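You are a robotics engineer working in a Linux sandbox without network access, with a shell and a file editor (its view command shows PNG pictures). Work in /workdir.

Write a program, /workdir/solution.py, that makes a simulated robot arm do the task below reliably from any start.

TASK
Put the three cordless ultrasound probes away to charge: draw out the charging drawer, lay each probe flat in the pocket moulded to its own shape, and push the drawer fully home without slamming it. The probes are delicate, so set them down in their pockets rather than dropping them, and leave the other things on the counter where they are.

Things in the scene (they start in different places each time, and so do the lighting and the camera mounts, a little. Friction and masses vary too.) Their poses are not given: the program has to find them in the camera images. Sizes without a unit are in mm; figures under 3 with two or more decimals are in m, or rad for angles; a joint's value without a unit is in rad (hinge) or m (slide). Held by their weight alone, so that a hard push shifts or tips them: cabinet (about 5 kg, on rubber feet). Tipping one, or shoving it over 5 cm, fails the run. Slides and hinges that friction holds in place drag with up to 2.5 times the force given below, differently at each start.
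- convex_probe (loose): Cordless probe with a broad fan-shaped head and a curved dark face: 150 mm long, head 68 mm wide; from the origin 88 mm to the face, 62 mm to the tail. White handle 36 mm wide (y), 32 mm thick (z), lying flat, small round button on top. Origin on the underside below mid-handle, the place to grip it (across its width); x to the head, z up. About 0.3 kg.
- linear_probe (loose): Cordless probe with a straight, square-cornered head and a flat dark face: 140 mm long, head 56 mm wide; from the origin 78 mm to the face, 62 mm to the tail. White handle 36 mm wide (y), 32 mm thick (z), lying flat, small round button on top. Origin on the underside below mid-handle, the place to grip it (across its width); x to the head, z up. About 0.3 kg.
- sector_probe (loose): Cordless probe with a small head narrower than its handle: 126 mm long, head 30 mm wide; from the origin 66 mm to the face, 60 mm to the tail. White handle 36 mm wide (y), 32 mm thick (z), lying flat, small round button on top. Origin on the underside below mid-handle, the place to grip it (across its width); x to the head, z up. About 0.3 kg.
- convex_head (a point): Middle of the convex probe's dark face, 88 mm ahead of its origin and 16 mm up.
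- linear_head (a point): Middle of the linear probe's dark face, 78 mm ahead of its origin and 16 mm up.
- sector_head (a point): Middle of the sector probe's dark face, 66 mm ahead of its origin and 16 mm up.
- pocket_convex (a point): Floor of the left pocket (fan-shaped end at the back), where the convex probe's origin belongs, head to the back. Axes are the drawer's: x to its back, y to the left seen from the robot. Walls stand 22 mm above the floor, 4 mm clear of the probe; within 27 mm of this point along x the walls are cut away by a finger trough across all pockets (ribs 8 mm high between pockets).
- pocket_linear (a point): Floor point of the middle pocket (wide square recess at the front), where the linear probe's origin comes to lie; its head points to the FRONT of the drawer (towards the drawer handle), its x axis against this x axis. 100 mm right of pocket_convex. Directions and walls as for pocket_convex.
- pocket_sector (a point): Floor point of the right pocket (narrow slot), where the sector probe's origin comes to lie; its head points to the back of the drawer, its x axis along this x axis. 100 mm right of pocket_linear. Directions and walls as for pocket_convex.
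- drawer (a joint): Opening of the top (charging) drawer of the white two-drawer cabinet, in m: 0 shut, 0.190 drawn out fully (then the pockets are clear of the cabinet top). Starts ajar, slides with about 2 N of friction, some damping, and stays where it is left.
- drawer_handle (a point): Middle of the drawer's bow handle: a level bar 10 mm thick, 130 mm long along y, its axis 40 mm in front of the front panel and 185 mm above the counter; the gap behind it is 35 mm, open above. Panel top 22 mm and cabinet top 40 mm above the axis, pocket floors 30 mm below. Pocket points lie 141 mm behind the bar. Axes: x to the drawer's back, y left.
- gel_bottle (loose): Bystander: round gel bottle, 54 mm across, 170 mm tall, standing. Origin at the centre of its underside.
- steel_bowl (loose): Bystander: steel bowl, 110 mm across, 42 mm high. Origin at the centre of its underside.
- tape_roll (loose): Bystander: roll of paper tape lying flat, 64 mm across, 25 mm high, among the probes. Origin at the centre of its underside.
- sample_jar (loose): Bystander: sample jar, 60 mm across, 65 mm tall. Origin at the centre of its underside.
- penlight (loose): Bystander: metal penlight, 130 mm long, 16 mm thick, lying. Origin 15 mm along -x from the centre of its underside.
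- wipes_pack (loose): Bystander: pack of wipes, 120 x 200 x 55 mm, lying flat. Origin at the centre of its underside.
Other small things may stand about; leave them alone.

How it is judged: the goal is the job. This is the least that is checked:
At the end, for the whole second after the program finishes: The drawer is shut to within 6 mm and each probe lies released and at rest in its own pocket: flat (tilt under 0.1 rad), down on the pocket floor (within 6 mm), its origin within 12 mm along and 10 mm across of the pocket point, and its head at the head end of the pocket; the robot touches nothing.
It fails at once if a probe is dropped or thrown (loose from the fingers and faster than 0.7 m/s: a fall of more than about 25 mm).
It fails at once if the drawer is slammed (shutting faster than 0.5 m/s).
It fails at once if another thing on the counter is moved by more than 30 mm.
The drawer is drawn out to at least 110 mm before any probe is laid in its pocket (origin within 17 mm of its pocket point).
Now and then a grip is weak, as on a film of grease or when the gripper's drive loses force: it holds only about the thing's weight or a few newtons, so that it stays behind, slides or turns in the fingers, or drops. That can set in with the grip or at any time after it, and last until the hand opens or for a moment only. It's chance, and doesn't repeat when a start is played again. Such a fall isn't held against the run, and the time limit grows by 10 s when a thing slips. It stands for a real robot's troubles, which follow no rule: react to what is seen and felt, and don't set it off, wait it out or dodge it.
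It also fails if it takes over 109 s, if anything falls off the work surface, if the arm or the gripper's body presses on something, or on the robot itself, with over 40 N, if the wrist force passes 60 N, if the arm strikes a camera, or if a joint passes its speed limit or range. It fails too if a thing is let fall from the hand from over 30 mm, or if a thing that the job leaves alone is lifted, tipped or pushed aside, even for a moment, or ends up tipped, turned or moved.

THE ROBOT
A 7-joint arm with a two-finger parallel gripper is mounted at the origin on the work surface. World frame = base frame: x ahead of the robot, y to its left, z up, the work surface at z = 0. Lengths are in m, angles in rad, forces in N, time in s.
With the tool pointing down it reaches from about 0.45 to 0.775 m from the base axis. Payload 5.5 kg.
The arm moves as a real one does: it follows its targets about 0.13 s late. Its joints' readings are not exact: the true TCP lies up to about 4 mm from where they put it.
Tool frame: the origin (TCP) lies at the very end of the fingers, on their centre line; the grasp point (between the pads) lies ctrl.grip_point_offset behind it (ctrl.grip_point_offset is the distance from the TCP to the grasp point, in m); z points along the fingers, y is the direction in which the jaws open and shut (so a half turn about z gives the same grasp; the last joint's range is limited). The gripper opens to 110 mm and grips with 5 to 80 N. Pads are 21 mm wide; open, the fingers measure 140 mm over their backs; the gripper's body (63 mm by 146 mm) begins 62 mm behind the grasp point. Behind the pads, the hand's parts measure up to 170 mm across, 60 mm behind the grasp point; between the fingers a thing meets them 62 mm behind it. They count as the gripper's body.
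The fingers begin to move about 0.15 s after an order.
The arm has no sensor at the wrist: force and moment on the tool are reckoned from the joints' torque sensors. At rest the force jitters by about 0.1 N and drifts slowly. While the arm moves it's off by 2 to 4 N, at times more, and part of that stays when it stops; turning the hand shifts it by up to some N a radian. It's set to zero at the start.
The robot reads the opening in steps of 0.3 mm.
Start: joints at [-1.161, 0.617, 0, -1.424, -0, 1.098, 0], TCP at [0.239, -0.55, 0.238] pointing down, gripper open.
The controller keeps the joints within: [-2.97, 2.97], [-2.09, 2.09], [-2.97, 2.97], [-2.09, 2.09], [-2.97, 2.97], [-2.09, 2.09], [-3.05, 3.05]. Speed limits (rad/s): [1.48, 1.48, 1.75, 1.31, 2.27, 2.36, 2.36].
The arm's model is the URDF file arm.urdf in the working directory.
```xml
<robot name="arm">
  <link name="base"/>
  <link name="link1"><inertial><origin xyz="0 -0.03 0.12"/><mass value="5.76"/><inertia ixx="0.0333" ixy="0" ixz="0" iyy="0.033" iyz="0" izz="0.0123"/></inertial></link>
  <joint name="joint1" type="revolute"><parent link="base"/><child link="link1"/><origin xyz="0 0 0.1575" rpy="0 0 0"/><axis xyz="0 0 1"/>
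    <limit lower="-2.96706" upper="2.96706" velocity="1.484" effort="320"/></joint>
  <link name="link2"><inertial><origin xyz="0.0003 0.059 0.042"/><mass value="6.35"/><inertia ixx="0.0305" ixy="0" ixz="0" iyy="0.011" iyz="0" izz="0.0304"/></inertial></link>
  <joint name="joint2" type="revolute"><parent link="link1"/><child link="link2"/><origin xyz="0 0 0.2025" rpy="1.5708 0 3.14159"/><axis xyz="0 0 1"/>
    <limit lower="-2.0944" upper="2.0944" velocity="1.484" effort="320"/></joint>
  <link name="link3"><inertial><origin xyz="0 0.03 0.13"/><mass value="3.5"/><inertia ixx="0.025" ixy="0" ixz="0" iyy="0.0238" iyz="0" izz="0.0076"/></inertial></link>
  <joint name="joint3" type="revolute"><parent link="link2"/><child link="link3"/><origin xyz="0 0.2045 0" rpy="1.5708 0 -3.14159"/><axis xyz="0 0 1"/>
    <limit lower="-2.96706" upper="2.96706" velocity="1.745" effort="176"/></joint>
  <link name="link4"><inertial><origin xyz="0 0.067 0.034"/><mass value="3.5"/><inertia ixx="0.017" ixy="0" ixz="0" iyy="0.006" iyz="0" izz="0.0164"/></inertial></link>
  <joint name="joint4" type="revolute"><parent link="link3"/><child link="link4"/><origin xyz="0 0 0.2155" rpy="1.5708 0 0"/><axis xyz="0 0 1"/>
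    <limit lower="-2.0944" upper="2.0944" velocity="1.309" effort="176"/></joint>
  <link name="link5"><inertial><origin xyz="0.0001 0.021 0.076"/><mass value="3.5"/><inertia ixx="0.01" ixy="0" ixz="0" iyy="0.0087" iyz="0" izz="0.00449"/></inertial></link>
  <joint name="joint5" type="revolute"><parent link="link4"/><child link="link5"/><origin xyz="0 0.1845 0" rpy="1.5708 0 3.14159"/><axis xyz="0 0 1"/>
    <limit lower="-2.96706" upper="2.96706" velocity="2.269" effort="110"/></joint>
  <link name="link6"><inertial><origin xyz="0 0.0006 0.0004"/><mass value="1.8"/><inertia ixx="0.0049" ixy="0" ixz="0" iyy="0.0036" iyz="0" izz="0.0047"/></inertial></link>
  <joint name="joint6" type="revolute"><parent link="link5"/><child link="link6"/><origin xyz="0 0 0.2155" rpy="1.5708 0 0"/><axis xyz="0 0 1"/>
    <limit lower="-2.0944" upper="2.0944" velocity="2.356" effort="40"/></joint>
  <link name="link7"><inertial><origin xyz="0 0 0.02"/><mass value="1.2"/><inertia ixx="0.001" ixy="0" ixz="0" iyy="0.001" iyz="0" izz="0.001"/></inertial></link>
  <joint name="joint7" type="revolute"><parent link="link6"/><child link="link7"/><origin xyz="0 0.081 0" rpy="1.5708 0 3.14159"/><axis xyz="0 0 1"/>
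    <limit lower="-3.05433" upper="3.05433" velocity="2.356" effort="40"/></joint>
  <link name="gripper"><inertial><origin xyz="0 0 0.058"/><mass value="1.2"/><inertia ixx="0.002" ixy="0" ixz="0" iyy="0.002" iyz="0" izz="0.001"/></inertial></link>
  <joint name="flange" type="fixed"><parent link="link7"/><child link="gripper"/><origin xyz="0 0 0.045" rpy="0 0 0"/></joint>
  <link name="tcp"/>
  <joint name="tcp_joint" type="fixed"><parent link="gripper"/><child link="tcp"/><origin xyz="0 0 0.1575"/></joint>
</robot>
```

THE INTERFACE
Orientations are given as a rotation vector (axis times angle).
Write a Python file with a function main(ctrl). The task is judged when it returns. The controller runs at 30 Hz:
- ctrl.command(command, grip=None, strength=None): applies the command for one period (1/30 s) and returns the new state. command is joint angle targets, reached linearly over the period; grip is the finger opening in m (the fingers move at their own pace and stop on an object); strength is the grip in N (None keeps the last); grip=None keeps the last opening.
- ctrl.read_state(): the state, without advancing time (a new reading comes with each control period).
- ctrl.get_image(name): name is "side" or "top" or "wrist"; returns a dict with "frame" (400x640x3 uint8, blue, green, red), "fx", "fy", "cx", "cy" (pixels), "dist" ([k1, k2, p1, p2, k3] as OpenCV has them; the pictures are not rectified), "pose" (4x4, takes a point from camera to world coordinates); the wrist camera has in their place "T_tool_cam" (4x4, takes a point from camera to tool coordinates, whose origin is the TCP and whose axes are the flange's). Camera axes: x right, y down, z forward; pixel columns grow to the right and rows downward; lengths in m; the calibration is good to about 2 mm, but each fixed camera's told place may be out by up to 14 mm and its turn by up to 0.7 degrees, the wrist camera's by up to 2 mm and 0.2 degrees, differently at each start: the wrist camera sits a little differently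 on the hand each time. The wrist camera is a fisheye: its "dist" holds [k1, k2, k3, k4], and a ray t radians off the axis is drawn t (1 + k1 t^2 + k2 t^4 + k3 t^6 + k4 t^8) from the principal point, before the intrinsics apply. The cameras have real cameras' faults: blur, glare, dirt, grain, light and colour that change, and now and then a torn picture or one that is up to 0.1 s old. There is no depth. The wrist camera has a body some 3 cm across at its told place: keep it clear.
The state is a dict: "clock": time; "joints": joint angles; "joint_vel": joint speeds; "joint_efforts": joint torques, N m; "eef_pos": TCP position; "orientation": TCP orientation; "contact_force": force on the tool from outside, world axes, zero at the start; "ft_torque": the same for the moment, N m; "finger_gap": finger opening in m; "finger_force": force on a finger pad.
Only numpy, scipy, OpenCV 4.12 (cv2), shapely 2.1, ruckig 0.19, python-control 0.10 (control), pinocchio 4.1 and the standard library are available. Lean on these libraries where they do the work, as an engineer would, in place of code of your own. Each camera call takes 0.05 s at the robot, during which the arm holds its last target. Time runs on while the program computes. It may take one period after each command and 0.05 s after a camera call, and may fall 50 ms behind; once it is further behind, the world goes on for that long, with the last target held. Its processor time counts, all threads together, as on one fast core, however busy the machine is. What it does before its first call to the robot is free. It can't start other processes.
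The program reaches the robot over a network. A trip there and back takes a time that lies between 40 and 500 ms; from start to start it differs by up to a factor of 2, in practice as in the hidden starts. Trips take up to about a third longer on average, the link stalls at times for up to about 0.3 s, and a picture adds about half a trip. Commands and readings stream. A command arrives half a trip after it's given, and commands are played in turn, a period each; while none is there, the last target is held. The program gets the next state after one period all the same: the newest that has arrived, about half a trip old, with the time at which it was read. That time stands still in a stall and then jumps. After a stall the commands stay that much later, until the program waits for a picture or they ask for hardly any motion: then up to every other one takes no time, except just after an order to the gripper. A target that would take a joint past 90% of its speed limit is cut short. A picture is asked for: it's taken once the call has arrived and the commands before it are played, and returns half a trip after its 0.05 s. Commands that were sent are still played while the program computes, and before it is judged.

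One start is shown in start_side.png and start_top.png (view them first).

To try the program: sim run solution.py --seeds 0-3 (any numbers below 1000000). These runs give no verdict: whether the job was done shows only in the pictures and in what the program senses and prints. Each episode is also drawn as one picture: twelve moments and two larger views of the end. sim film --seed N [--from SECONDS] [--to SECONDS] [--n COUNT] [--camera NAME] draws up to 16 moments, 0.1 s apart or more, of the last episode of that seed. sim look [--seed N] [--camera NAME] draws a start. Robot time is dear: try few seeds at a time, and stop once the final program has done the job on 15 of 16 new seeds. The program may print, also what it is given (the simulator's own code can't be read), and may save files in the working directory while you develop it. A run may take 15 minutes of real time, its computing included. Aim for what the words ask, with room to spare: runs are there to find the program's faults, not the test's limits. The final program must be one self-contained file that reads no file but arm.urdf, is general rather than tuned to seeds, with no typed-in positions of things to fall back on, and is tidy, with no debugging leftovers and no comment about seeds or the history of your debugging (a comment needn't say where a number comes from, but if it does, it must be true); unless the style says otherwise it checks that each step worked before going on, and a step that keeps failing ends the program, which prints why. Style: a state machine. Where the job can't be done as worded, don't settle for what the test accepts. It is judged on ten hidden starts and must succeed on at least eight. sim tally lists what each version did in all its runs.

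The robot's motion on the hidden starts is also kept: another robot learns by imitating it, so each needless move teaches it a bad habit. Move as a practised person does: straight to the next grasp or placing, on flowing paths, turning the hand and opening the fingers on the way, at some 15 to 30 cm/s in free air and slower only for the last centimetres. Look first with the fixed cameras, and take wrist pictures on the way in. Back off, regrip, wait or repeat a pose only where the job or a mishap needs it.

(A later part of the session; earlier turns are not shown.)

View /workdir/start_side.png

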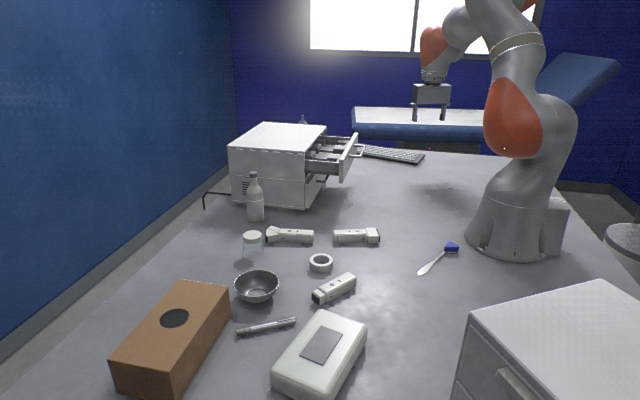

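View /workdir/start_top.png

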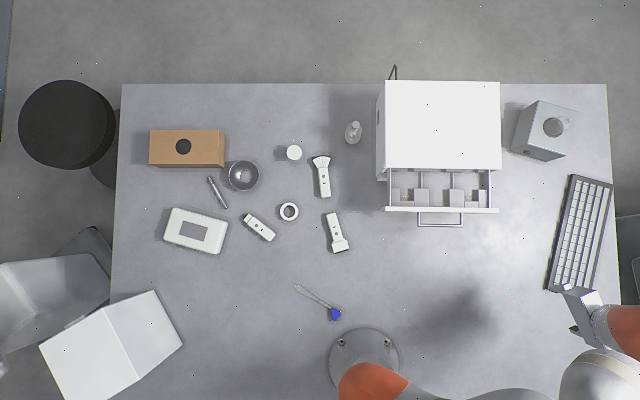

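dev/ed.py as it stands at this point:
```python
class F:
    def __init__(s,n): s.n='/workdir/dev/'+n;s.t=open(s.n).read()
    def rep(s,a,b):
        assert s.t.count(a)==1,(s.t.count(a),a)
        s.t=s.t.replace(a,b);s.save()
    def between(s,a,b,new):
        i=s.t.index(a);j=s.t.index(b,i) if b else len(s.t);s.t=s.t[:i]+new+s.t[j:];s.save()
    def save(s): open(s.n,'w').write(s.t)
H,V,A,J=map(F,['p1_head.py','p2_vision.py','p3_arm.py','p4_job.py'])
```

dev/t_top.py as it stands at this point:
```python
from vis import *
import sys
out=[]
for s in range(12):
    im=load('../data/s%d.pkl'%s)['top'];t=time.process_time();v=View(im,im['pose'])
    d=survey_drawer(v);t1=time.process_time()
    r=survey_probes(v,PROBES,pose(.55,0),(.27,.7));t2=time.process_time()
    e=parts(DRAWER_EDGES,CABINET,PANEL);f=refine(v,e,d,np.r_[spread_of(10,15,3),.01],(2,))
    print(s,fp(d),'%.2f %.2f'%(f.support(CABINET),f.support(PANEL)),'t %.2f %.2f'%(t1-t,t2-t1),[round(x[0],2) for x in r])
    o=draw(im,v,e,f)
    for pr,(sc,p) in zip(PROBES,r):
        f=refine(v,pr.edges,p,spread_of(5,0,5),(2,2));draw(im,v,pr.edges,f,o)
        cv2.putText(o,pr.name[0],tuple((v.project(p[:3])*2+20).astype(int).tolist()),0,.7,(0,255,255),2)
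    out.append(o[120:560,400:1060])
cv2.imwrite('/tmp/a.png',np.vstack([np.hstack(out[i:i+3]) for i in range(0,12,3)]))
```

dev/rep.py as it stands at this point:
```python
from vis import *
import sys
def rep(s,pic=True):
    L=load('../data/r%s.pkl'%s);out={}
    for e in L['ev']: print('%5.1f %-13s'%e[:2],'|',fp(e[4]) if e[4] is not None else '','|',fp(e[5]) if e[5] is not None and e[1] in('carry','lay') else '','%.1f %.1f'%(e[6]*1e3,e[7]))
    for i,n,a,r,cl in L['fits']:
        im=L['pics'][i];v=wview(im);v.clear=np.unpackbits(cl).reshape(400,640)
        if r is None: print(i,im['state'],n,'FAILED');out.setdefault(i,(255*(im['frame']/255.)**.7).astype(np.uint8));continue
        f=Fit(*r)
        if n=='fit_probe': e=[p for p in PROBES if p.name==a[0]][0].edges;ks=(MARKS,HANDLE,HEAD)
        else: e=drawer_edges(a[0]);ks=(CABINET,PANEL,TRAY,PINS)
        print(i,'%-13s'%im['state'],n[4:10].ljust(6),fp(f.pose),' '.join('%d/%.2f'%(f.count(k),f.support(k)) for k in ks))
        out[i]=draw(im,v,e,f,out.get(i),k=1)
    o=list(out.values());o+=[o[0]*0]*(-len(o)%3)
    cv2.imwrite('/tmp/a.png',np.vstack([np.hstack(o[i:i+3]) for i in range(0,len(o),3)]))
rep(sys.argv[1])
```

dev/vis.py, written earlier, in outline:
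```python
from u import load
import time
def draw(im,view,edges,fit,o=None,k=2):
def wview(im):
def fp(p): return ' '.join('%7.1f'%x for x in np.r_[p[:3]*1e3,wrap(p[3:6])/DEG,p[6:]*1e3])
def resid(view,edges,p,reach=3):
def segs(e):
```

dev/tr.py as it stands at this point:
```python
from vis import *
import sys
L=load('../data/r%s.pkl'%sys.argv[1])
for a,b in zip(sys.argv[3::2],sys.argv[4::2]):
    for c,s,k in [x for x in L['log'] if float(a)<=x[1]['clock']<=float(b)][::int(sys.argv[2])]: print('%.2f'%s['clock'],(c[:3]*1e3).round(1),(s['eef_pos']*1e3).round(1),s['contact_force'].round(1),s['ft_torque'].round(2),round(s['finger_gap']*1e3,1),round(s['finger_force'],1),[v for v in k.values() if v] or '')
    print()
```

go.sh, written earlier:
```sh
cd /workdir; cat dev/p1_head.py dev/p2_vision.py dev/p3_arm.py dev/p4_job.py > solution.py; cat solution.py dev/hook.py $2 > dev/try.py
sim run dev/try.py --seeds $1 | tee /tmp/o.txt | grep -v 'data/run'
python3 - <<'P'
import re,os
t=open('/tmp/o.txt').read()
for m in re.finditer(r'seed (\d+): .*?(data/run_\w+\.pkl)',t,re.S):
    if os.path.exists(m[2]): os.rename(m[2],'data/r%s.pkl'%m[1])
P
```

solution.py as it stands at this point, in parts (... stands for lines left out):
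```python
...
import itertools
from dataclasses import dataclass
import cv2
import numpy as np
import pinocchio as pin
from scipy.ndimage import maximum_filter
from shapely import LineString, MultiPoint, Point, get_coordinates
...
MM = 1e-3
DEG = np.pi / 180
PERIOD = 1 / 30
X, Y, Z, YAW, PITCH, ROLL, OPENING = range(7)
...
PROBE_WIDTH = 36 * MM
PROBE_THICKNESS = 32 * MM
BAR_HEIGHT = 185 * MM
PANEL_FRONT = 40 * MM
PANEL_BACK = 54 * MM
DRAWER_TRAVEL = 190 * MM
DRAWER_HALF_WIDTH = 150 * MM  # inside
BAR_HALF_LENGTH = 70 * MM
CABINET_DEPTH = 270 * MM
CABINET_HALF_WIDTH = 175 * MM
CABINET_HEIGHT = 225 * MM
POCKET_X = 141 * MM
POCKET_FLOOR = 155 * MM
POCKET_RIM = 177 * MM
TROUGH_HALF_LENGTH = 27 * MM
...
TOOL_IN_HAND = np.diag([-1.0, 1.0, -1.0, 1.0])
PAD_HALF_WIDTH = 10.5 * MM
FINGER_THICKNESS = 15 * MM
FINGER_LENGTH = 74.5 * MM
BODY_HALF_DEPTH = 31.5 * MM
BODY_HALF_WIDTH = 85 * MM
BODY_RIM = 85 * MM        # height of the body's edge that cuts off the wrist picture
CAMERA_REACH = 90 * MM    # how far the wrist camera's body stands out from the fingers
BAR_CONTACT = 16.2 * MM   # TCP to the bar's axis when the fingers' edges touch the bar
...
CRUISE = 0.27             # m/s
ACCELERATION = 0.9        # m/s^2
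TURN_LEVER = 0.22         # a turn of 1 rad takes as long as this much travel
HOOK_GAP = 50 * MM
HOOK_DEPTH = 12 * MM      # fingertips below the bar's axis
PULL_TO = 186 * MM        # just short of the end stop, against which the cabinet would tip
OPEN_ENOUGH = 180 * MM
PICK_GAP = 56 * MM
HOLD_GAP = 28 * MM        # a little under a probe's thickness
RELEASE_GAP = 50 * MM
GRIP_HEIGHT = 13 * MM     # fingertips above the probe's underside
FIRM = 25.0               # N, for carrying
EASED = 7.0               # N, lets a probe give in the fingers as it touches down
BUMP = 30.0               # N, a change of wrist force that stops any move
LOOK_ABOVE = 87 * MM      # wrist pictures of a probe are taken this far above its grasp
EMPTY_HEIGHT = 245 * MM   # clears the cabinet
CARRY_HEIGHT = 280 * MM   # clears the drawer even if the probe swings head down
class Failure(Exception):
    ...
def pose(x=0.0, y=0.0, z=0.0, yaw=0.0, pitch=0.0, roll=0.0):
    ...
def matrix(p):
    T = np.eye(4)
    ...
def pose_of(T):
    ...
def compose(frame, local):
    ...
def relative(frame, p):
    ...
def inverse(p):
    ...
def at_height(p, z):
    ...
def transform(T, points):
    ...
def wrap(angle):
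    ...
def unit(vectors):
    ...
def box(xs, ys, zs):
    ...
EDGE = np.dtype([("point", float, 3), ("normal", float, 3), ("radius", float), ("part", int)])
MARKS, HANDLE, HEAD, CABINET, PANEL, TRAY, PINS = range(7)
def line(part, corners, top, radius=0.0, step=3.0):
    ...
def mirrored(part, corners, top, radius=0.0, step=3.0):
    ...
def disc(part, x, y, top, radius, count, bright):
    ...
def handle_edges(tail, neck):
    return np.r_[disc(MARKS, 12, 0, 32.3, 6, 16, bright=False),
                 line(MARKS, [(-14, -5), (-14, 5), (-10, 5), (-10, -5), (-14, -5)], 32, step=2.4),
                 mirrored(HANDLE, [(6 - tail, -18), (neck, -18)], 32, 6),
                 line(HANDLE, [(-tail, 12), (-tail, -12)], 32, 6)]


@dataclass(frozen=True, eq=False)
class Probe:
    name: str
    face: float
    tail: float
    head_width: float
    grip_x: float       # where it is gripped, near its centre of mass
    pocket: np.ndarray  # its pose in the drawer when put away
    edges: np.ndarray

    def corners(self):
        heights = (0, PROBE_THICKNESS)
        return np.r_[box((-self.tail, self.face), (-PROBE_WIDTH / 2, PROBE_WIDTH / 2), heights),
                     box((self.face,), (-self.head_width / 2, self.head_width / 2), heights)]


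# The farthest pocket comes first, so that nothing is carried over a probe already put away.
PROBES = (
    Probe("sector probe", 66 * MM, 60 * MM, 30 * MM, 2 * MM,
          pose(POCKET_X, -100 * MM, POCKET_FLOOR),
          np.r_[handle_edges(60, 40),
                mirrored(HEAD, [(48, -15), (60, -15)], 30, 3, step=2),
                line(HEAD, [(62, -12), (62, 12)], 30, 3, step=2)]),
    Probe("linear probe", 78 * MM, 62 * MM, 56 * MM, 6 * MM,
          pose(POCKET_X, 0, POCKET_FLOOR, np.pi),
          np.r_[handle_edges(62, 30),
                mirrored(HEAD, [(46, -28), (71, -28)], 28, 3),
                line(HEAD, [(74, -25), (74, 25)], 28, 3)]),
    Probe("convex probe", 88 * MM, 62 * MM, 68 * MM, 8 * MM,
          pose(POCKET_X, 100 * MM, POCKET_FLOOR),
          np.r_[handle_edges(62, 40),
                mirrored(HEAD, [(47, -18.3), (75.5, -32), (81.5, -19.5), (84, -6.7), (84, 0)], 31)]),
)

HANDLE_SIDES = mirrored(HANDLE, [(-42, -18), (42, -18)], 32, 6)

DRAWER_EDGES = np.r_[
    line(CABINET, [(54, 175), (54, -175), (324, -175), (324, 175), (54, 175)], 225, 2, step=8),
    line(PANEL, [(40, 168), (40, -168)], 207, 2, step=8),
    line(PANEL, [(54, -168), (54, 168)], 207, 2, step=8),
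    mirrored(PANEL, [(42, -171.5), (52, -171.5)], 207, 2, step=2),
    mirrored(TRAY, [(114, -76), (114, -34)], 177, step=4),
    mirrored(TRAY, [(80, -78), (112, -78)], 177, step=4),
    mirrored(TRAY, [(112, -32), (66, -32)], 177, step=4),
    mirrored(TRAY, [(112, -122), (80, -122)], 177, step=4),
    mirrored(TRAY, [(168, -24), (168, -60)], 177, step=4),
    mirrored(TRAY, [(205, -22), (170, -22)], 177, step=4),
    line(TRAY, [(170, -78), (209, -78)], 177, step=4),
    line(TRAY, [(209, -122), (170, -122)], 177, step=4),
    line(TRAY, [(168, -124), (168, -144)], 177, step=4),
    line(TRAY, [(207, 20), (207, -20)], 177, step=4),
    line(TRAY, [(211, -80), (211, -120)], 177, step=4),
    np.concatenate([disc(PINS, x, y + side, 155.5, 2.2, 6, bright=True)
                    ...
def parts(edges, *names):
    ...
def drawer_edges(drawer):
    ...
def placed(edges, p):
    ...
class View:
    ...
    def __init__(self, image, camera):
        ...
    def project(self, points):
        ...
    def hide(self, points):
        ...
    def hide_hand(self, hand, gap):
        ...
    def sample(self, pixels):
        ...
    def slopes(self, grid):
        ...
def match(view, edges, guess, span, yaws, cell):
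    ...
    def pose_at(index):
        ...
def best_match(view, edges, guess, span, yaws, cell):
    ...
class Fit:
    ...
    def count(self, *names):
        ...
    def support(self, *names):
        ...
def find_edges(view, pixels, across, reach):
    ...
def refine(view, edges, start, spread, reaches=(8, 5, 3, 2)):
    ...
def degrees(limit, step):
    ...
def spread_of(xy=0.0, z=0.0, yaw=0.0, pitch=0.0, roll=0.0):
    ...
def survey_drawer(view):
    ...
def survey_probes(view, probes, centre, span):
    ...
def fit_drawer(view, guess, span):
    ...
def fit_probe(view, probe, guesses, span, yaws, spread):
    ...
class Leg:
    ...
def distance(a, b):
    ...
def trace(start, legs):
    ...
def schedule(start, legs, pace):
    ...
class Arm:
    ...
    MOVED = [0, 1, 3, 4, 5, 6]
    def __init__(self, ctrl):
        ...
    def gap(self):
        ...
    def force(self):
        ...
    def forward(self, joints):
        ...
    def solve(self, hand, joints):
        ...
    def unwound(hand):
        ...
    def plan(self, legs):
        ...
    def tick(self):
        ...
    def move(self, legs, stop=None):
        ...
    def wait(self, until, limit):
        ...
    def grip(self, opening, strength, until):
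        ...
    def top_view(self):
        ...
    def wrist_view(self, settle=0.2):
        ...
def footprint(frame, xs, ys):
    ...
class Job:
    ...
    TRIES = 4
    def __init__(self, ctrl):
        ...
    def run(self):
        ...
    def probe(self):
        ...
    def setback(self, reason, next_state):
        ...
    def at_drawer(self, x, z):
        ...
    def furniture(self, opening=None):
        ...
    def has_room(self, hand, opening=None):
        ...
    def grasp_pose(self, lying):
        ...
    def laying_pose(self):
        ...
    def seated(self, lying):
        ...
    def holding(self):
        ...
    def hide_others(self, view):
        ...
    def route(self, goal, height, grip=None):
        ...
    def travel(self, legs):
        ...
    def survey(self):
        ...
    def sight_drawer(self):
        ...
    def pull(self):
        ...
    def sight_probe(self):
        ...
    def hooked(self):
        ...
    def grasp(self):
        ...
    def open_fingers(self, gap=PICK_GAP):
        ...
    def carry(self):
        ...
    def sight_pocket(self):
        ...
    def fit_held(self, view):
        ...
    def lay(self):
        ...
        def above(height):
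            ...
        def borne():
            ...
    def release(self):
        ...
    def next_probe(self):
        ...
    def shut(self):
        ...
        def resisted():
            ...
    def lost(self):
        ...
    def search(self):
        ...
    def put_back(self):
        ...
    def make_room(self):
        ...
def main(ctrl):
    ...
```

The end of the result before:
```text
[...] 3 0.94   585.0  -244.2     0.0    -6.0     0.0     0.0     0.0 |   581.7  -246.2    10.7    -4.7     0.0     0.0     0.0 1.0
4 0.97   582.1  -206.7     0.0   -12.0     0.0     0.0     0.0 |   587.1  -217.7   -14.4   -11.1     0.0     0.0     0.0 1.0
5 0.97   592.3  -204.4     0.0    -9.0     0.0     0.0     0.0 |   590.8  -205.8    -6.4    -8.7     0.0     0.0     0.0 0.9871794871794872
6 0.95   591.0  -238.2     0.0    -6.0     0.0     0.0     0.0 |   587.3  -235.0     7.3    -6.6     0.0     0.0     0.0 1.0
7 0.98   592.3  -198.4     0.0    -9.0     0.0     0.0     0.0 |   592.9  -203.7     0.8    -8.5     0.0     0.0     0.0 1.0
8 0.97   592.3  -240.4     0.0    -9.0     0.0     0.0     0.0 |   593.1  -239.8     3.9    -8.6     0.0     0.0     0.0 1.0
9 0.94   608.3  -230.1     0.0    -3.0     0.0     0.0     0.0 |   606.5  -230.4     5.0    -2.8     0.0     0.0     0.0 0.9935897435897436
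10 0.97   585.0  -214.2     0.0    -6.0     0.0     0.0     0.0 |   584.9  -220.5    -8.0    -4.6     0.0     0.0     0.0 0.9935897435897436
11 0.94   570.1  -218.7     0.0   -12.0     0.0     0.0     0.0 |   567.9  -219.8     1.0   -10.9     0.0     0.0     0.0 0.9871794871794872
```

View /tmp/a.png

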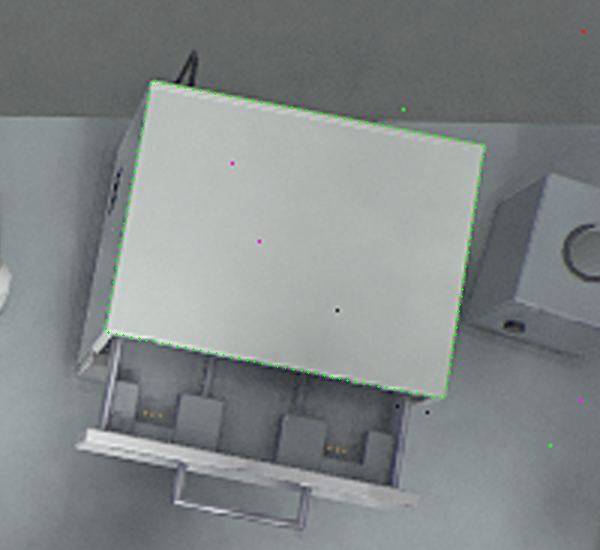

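```bash
cd /workdir/dev; python3 - <<'E'
from ed import *
V.rep("[(54, -168), (54, 168)], 207, 2, step=8","[(54, -168), (54, 168)], 207, 2, step=6")
V.rep("[(40, 168), (40, -168)], 207, 2, step=8","[(40, 168), (40, -168)], 207, 2, step=10")
E
python3 t_top.py | cut -c1-80; bash go.sh 1,4,11 || true; python3 rep.py 11
```

```text
0   490.3  -206.3     0.0   -11.8     0.0     0.0   109.4 0.99 0.99 t 0.14 0.24 
1   500.3  -188.2     0.0    -0.5     0.0     0.0    79.3 0.99 0.75 t 0.09 0.23 
2   535.1  -204.0     0.0   -10.4     0.0     0.0    62.8 0.97 0.98 t 0.09 0.23 
3   515.9  -240.6     0.0    -4.7     0.0     0.0    65.9 1.00 1.00 t 0.09 0.23 
4   491.6  -199.7     0.0   -11.0     0.0     0.0    97.3 0.85 0.93 t 0.09 0.23 
5   527.9  -196.0     0.0    -8.7     0.0     0.0    63.6 0.99 1.00 t 0.09 0.23 
6   468.3  -220.8     0.0    -6.7     0.0     0.0   119.7 0.99 0.99 t 0.09 0.23 
7   515.0  -192.2     0.0    -8.5     0.0     0.0    78.9 1.00 1.00 t 0.09 0.23 
8   506.3  -226.8     0.0    -8.6     0.0     0.0    87.8 1.00 0.85 t 0.09 0.23 
9   503.4  -225.2     0.0    -2.8     0.0     0.0   103.3 0.99 0.93 t 0.09 0.23 
10   517.4  -215.7     0.0    -4.5     0.0     0.0    68.0 1.00 0.80 t 0.09 0.23
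11   500.9  -206.6     0.0   -10.9     0.0     0.0    68.2 0.99 0.97 t 0.09 0.23
seed 1: ran (41.8 s, 0.53 s of it while the program computed)
  peaks (forces smoothed over 0.04 s; joint_speed as a share of its limit): {'wrist_N': 28.15, 'joint_speed': 0.44}
  printed:
    15.7 s: the sector probe is in its pocket
    26.5 s: the linear probe is in its pocket
    35.2 s: the convex probe is in its pocket
    40.2 s: the drawer is shut
seed 4: ran (43.56 s, 0.5 s of it while the program computed)
  peaks (forces smoothed over 0.04 s; joint_speed as a share of its limit): {'wrist_N': 29.54, 'joint_speed': 0.54}
  printed:
    16.0 s: the sector probe is in its pocket
    25.9 s: the linear probe is in its pocket
    36.9 s: the convex probe is in its pocket
    42.0 s: the drawer is shut
seed 11: ran (42.81 s, 0.51 s of it while the program computed)
  peaks (forces smoothed over 0.04 s; joint_speed as a share of its limit): {'wrist_N': 22.57, 'joint_speed': 0.51}
  printed:
    17.0 s: the sector probe is in its pocket
    26.7 s: the linear probe is in its pocket
    36.4 s: the convex probe is in its pocket
    41.3 s: the drawer is shut
seed 1 drawn, picture: /workdir/pics/film_20_1.png
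seed 4 drawn, picture: /workdir/pics/film_20_4.png
seed 11 drawn, picture: /workdir/pics/film_20_11.png
3 run
  0.0 survey        |  |  0.0 0.0
  0.0 sight_drawer  |   500.9  -206.6     0.0   -10.9     0.0     0.0    68.2 |  0.0 0.0
  3.2 pull          |   511.9  -206.8     0.1   -11.2     0.0     0.0    69.6 |  0.0 0.0
  5.8 sight_probe   |   396.0  -183.8     0.1   -11.2     0.0     0.0   187.8 |  1.8 1.4
  9.2 grasp         |   396.0  -183.8     0.1   -11.2     0.0     0.0   187.8 |  1.8 1.4
 10.5 carry         |   396.0  -183.8     0.1   -11.2     0.0     0.0   187.8 |    -2.0     0.0   -13.0     0.0     0.0     0.0 1.8 1.4
 13.9 sight_pocket  |   396.0  -183.8     0.1   -11.2     0.0     0.0   187.8 |  1.8 1.4
 14.4 lay           |   395.7  -184.4     0.0   -11.2     0.0     0.0   187.5 |    -2.5     1.1   -13.0    -0.2     0.0     0.0 1.8 1.4
 16.1 release       |   395.7  -184.4     0.0   -11.2     0.0     0.0   187.5 |  1.8 1.4
 17.0 sight_probe   |   395.7  -184.4     0.0   -11.2     0.0     0.0   187.5 |  1.8 1.4
 20.2 grasp         |   395.7  -184.4     0.0   -11.2     0.0     0.0   187.5 |  1.8 1.4
 21.5 carry         |   395.7  -184.4     0.0   -11.2     0.0     0.0   187.5 |     6.0     0.0   -13.0  -180.0     0.0     0.0 1.8 1.4
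 24.0 sight_pocket  |   395.7  -184.4     0.0   -11.2     0.0     0.0   187.5 |  1.8 1.4
 24.5 lay           |   395.9  -184.3    -0.2   -11.2     0.0     0.0   187.2 |     4.7     1.1   -13.0   180.0     0.0     0.0 1.8 1.4
 26.0 release       |   395.9  -184.3    -0.2   -11.2     0.0     0.0   187.2 |  1.8 1.4
 26.7 sight_probe   |   395.9  -184.3    -0.2   -11.2     0.0     0.0   187.2 |  1.8 1.4
 29.5 grasp         |   395.9  -184.3    -0.2   -11.2     0.0     0.0   187.2 |  1.8 1.4
 30.8 carry         |   395.9  -184.3    -0.2   -11.2     0.0     0.0   187.2 |    -8.0     0.0   -13.0     0.0     0.0     0.0 1.8 1.4
 33.2 sight_pocket  |   395.9  -184.3    -0.2   -11.2     0.0     0.0   187.2 |  1.8 1.4
 33.7 lay           |   396.3  -184.1    -0.1   -11.2     0.0     0.0   187.3 |    -8.2     1.1   -13.0    -0.3     0.0     0.0 1.8 1.4
 35.4 release       |   396.3  -184.1    -0.1   -11.2     0.0     0.0   187.3 |  1.8 1.4
 36.4 shut          |   396.3  -184.1    -0.1   -11.2     0.0     0.0   187.3 |  1.8 1.4
1 sight_drawer  drawer   511.9  -206.8     0.1   -11.2     0.0     0.0    69.6 50/1.00 89/0.89 59/0.95 36/1.00
2 pull          drawer   396.0  -183.8    -0.5   -11.2     0.0     0.0   186.0 0/0.00 45/0.80 59/0.87 30/0.83
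3 sight_probe   probe    444.2   355.8    -0.9    42.4     0.0     0.0 28/1.00 68/0.97 12/1.00
4 sight_pocket  probe    514.4  -308.1   267.6   -11.3     1.1     0.0 28/1.00 11/0.79 10/0.83
4 sight_pocket  drawer   395.7  -184.4     0.0   -11.2     0.0     0.0   187.5 33/0.97 21/0.84 97/0.87 18/1.00
5 release       probe    513.8  -309.8   153.5   -10.9     0.6     0.0 27/0.96 38/0.95 12/1.00
6 sight_probe   probe    631.6   147.0    -0.4  -138.6     0.0     0.0 28/1.00 62/0.94 26/0.79
7 sight_pocket  probe    532.2  -210.2   266.9   168.8    -1.1     0.0 26/0.93 28/0.88 0/0.00
7 sight_pocket  drawer   395.9  -184.3    -0.2   -11.2     0.0     0.0   187.2 46/0.98 43/0.80 92/0.84 18/1.00
8 release       probe    533.0  -211.5   153.0   168.8    -1.1     0.0 28/1.00 40/0.71 0/0.00
9 sight_probe   probe    462.1    75.0    -1.7    69.4     0.0     0.0 28/1.00 65/0.90 44/1.00
10 sight_pocket  probe    553.2  -112.4   267.6   -11.7     1.2     0.0 22/1.00 11/0.92 38/0.86
10 sight_pocket  drawer   396.3  -184.1    -0.1   -11.2     0.0     0.0   187.3 32/0.89 27/0.93 35/0.60 0/0.00
11 release       probe    553.9  -113.4   154.7   -11.3     0.8     0.0 16/1.00 24/0.67 40/0.91
```

View /workdir/pics/film_20_11.png

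View /tmp/a.png

```bash
cd /workdir/dev; cat > summ.py <<'E'
from vis import *
import sys
for s in sys.argv[1:]:
    L=load('../data/r%s.pkl'%s);ev=L['ev'];lg=L['log'];o=[]
    for e,n in zip(ev,ev[1:]+[(0,0,len(lg))]):
        if e[1] in('pull','grasp','lay','shut','put_back','carry') and n[2]>e[2]:
            seg=lg[e[2]:n[2]+(6 if e[1]=='lay' else 0)];F=np.array([x[1]['contact_force'] for x in seg]);d=np.linalg.norm(F-F[0],axis=1)
            t='%s %.0f'%(e[1],d.max())
            if e[1]=='lay':
                z=np.array([x[1]['eef_pos'][2] for x in seg]);pr=[p for p in PROBES if p.name==e[3]][0]
                tz=compose(compose(e[4],pr.pocket),inverse(e[5]))[2];k=np.flatnonzero((F[:,2]-F[0,2]>2.5)&(z<tz+.025))
                t+='(touch %.1f end %.1f)'%((z[k[0]]-tz)*1e3 if len(k) else 99,(z.min()-tz)*1e3)
            if e[1]=='carry':
                ff=min(x[1]['finger_force'] for x in seg[4:]);t='' if ff>22 else 'WEAK %.1f'%ff
            if e[1]=='shut':
                x=max(relative(e[4],pose(*q[1]['eef_pos']))[0] for q in seg if q[1]['eef_pos'][2]<.18 and q[1]['finger_force']>.5 and q[1]['finger_gap']>.045);t+='(past %.1f)'%((x-(e[6]-.0162+e[4][6]))*1e3)
            if e[1]=='pull': t+='(open %.1f err %.1f)'%(n[4][6]*1e3,n[6]*1e3)
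            o.append(t)
    print(s,' '.join(o))
E
python3 summ.py 1 4 11; python3 tr.py 4 2 40.2 42.6
```

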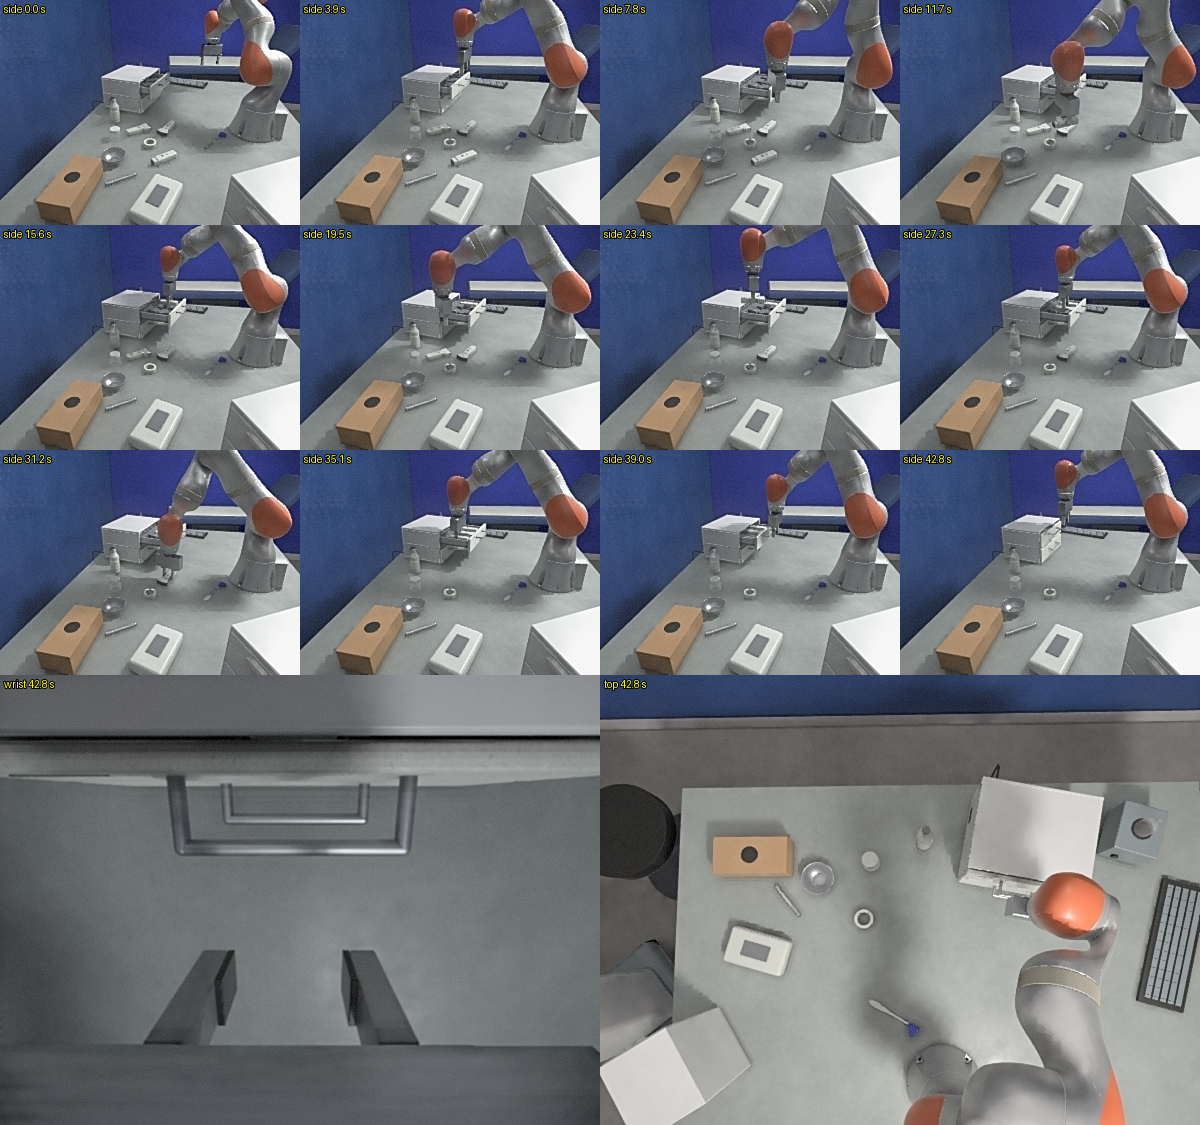

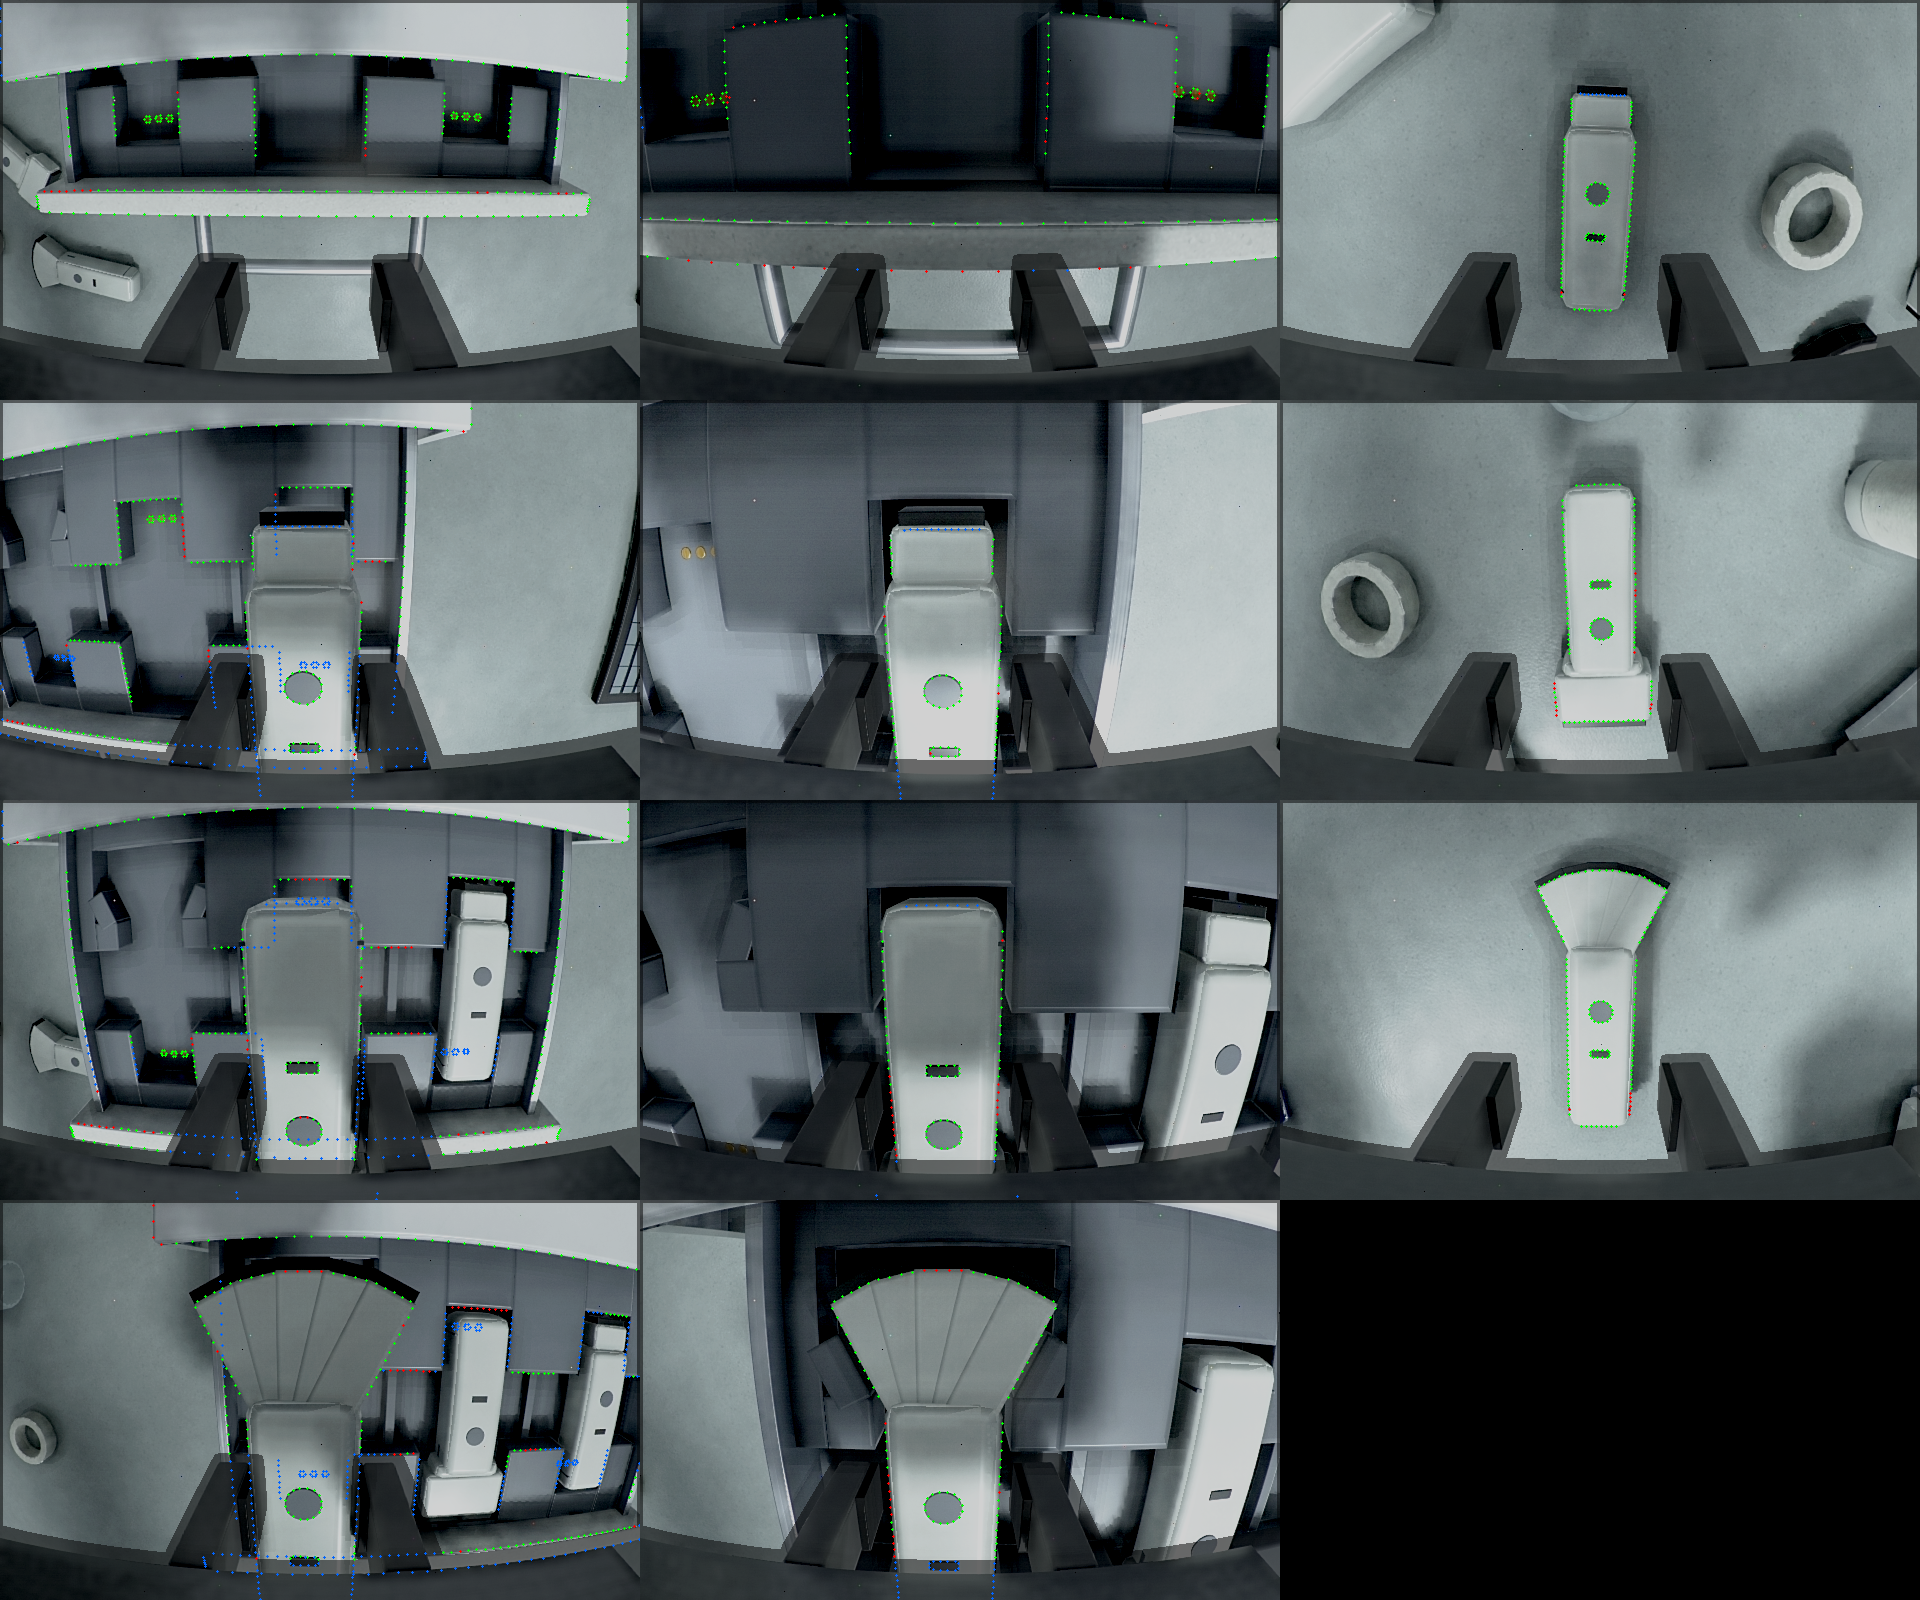

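```text
1 pull 11(open 186.9 err 0.9) grasp 5  lay 18(touch -2.4 end -3.3) grasp 3  lay 20(touch -1.1 end -2.4) grasp 16  lay 18(touch 0.1 end -1.7) shut 28(past 0.4)
4 pull 11(open 185.8 err -0.2) grasp 9  lay 16(touch -0.5 end -1.9) grasp 4  lay 14(touch -0.2 end -1.9) grasp 3  lay 18(touch -0.3 end -1.9) shut 30(past 0.4)
11 pull 9(open 187.8 err 1.8) grasp 4  lay 18(touch -0.7 end -2.0) grasp 3  lay 19(touch -0.3 end -1.9) grasp 3  lay 20(touch -0.7 end -2.2) shut 23(past 0.4)
40.33 [ 582.6 -216.9  172.2] [ 568.8 -214.4  172.2] [-0.6 -1.   5.2] [-0.18  0.2  -0.22] 49.8 2.4 
40.34 [ 582.7 -217.   172.2] [ 569.3 -214.5  172.2] [-0.7 -1.   5.2] [-0.18  0.23 -0.21] 49.8 2.4 
40.41 [ 582.9 -217.   172.2] [ 573.1 -215.2  172.2] [-0.5 -0.8  4.3] [-0.14  0.22 -0.18] 49.8 2.1 
40.52 [ 583.1 -217.   172.2] [ 577.8 -216.1  172.2] [-0.5 -1.6  4.7] [-0.26  0.21 -0.21] 49.8 2.1 
40.59 [ 583.2 -217.1  172.2] [ 579.5 -216.4  172.2] [-0.1 -1.3  4.9] [-0.22  0.13 -0.23] 49.8 2.1 
40.66 [ 583.4 -217.1  172.2] [ 580.8 -216.7  172.2] [ 0.2 -0.8  4.8] [-0.13  0.08 -0.2 ] 49.8 2.0 
40.72 [ 583.5 -217.1  172.2] [ 581.6 -216.8  172.2] [ 0.1 -1.2  4.7] [-0.19  0.08 -0.21] 49.8 2.0 
40.80 [ 583.7 -217.1  172.2] [ 582.2 -216.9  172.2] [ 0.  -1.1  4.9] [-0.17  0.08 -0.21] 49.8 2.0 
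40.82 [ 583.9 -217.2  172.2] [ 582.2 -216.9  172.2] [ 0.2 -1.2  4.9] [-0.18  0.09 -0.21] 49.8 2.2 
40.88 [ 584.  -217.2  172.2] [ 582.3 -216.9  172.2] [-3.4 -0.6  6.7] [-0.08  0.69 -0.22] 49.8 3.8 
41.00 [ 584.2 -217.2  172.2] [ 582.4 -217.   172.2] [-7.4  0.6  9.2] [ 0.11  1.39 -0.21] 49.8 5.8 
41.07 [ 584.3 -217.2  172.2] [ 582.5 -217.   172.2] [-9.2  1.  10.4] [ 0.18  1.77 -0.22] 49.8 6.8 
41.13 [ 584.2 -217.2  172.2] [ 582.5 -217.   172.2] [-11.2   1.4  11.5] [ 0.26  2.13 -0.21] 49.8 7.8 
41.17 [ 583.2 -217.   172.2] [ 582.6 -217.   172.2] [-12.6   1.8  12.2] [ 0.31  2.37 -0.2 ] 49.8 8.5 
41.27 [ 579.3 -216.3  172.2] [ 582.6 -217.   172.2] [-15.2   2.3  14. ] [ 0.42  2.83 -0.2 ] 49.8 9.9 
41.33 [ 571.8 -214.9  172.5] [ 582.7 -217.   172.2] [-16.9   2.7  14.9] [ 0.49  3.15 -0.2 ] 49.8 10.8 
41.38 [ 563.9 -213.5  175. ] [ 582.7 -217.   172.2] [-18.6   3.1  16.2] [ 0.54  3.46 -0.19] 49.8 11.6 
41.45 [ 559.2 -212.6  181.8] [ 582.8 -217.   172.2] [-20.2   3.5  17.1] [ 0.6   3.77 -0.19] 49.8 12.5 
41.53 [ 556.9 -212.2  192.7] [ 582.6 -217.1  172.2] [-13.7   1.8  14. ] [ 0.32  2.61 -0.2 ] 49.8 9.4 
41.60 [ 555.  -211.8  206.9] [ 581.9 -216.9  172.2] [ 6.4 -2.4  0.2] [-0.32 -0.82 -0.21] 49.8 0.0 
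41.66 [ 553.  -211.4  221.4] [ 578.9 -216.2  172.2] [ 6.4 -2.6  0.3] [-0.35 -0.86 -0.24] 49.8 0.0 
41.73 [ 551.4 -211.1  232.7] [ 571.9 -214.9  173. ] [ 5.2 -1.9 -1.1] [-0.29 -0.8  -0.22] 49.8 0.0 
41.78 [ 550.4 -211.   240. ] [ 567.  -214.   175.1] [ 4.8 -1.8 -2. ] [-0.29 -0.8  -0.24] 49.8 0.0 
41.85 [ 550.  -210.9  243.3] [ 561.8 -213.1  180.8] [ 4.1 -1.  -2.2] [-0.19 -0.71 -0.19] 49.8 0.0 
41.91 [ 549.9 -210.8  244.1] [ 558.9 -212.5  188.8] [ 3.7 -2.1 -1.2] [-0.31 -0.65 -0.21] 49.8 0.0
```

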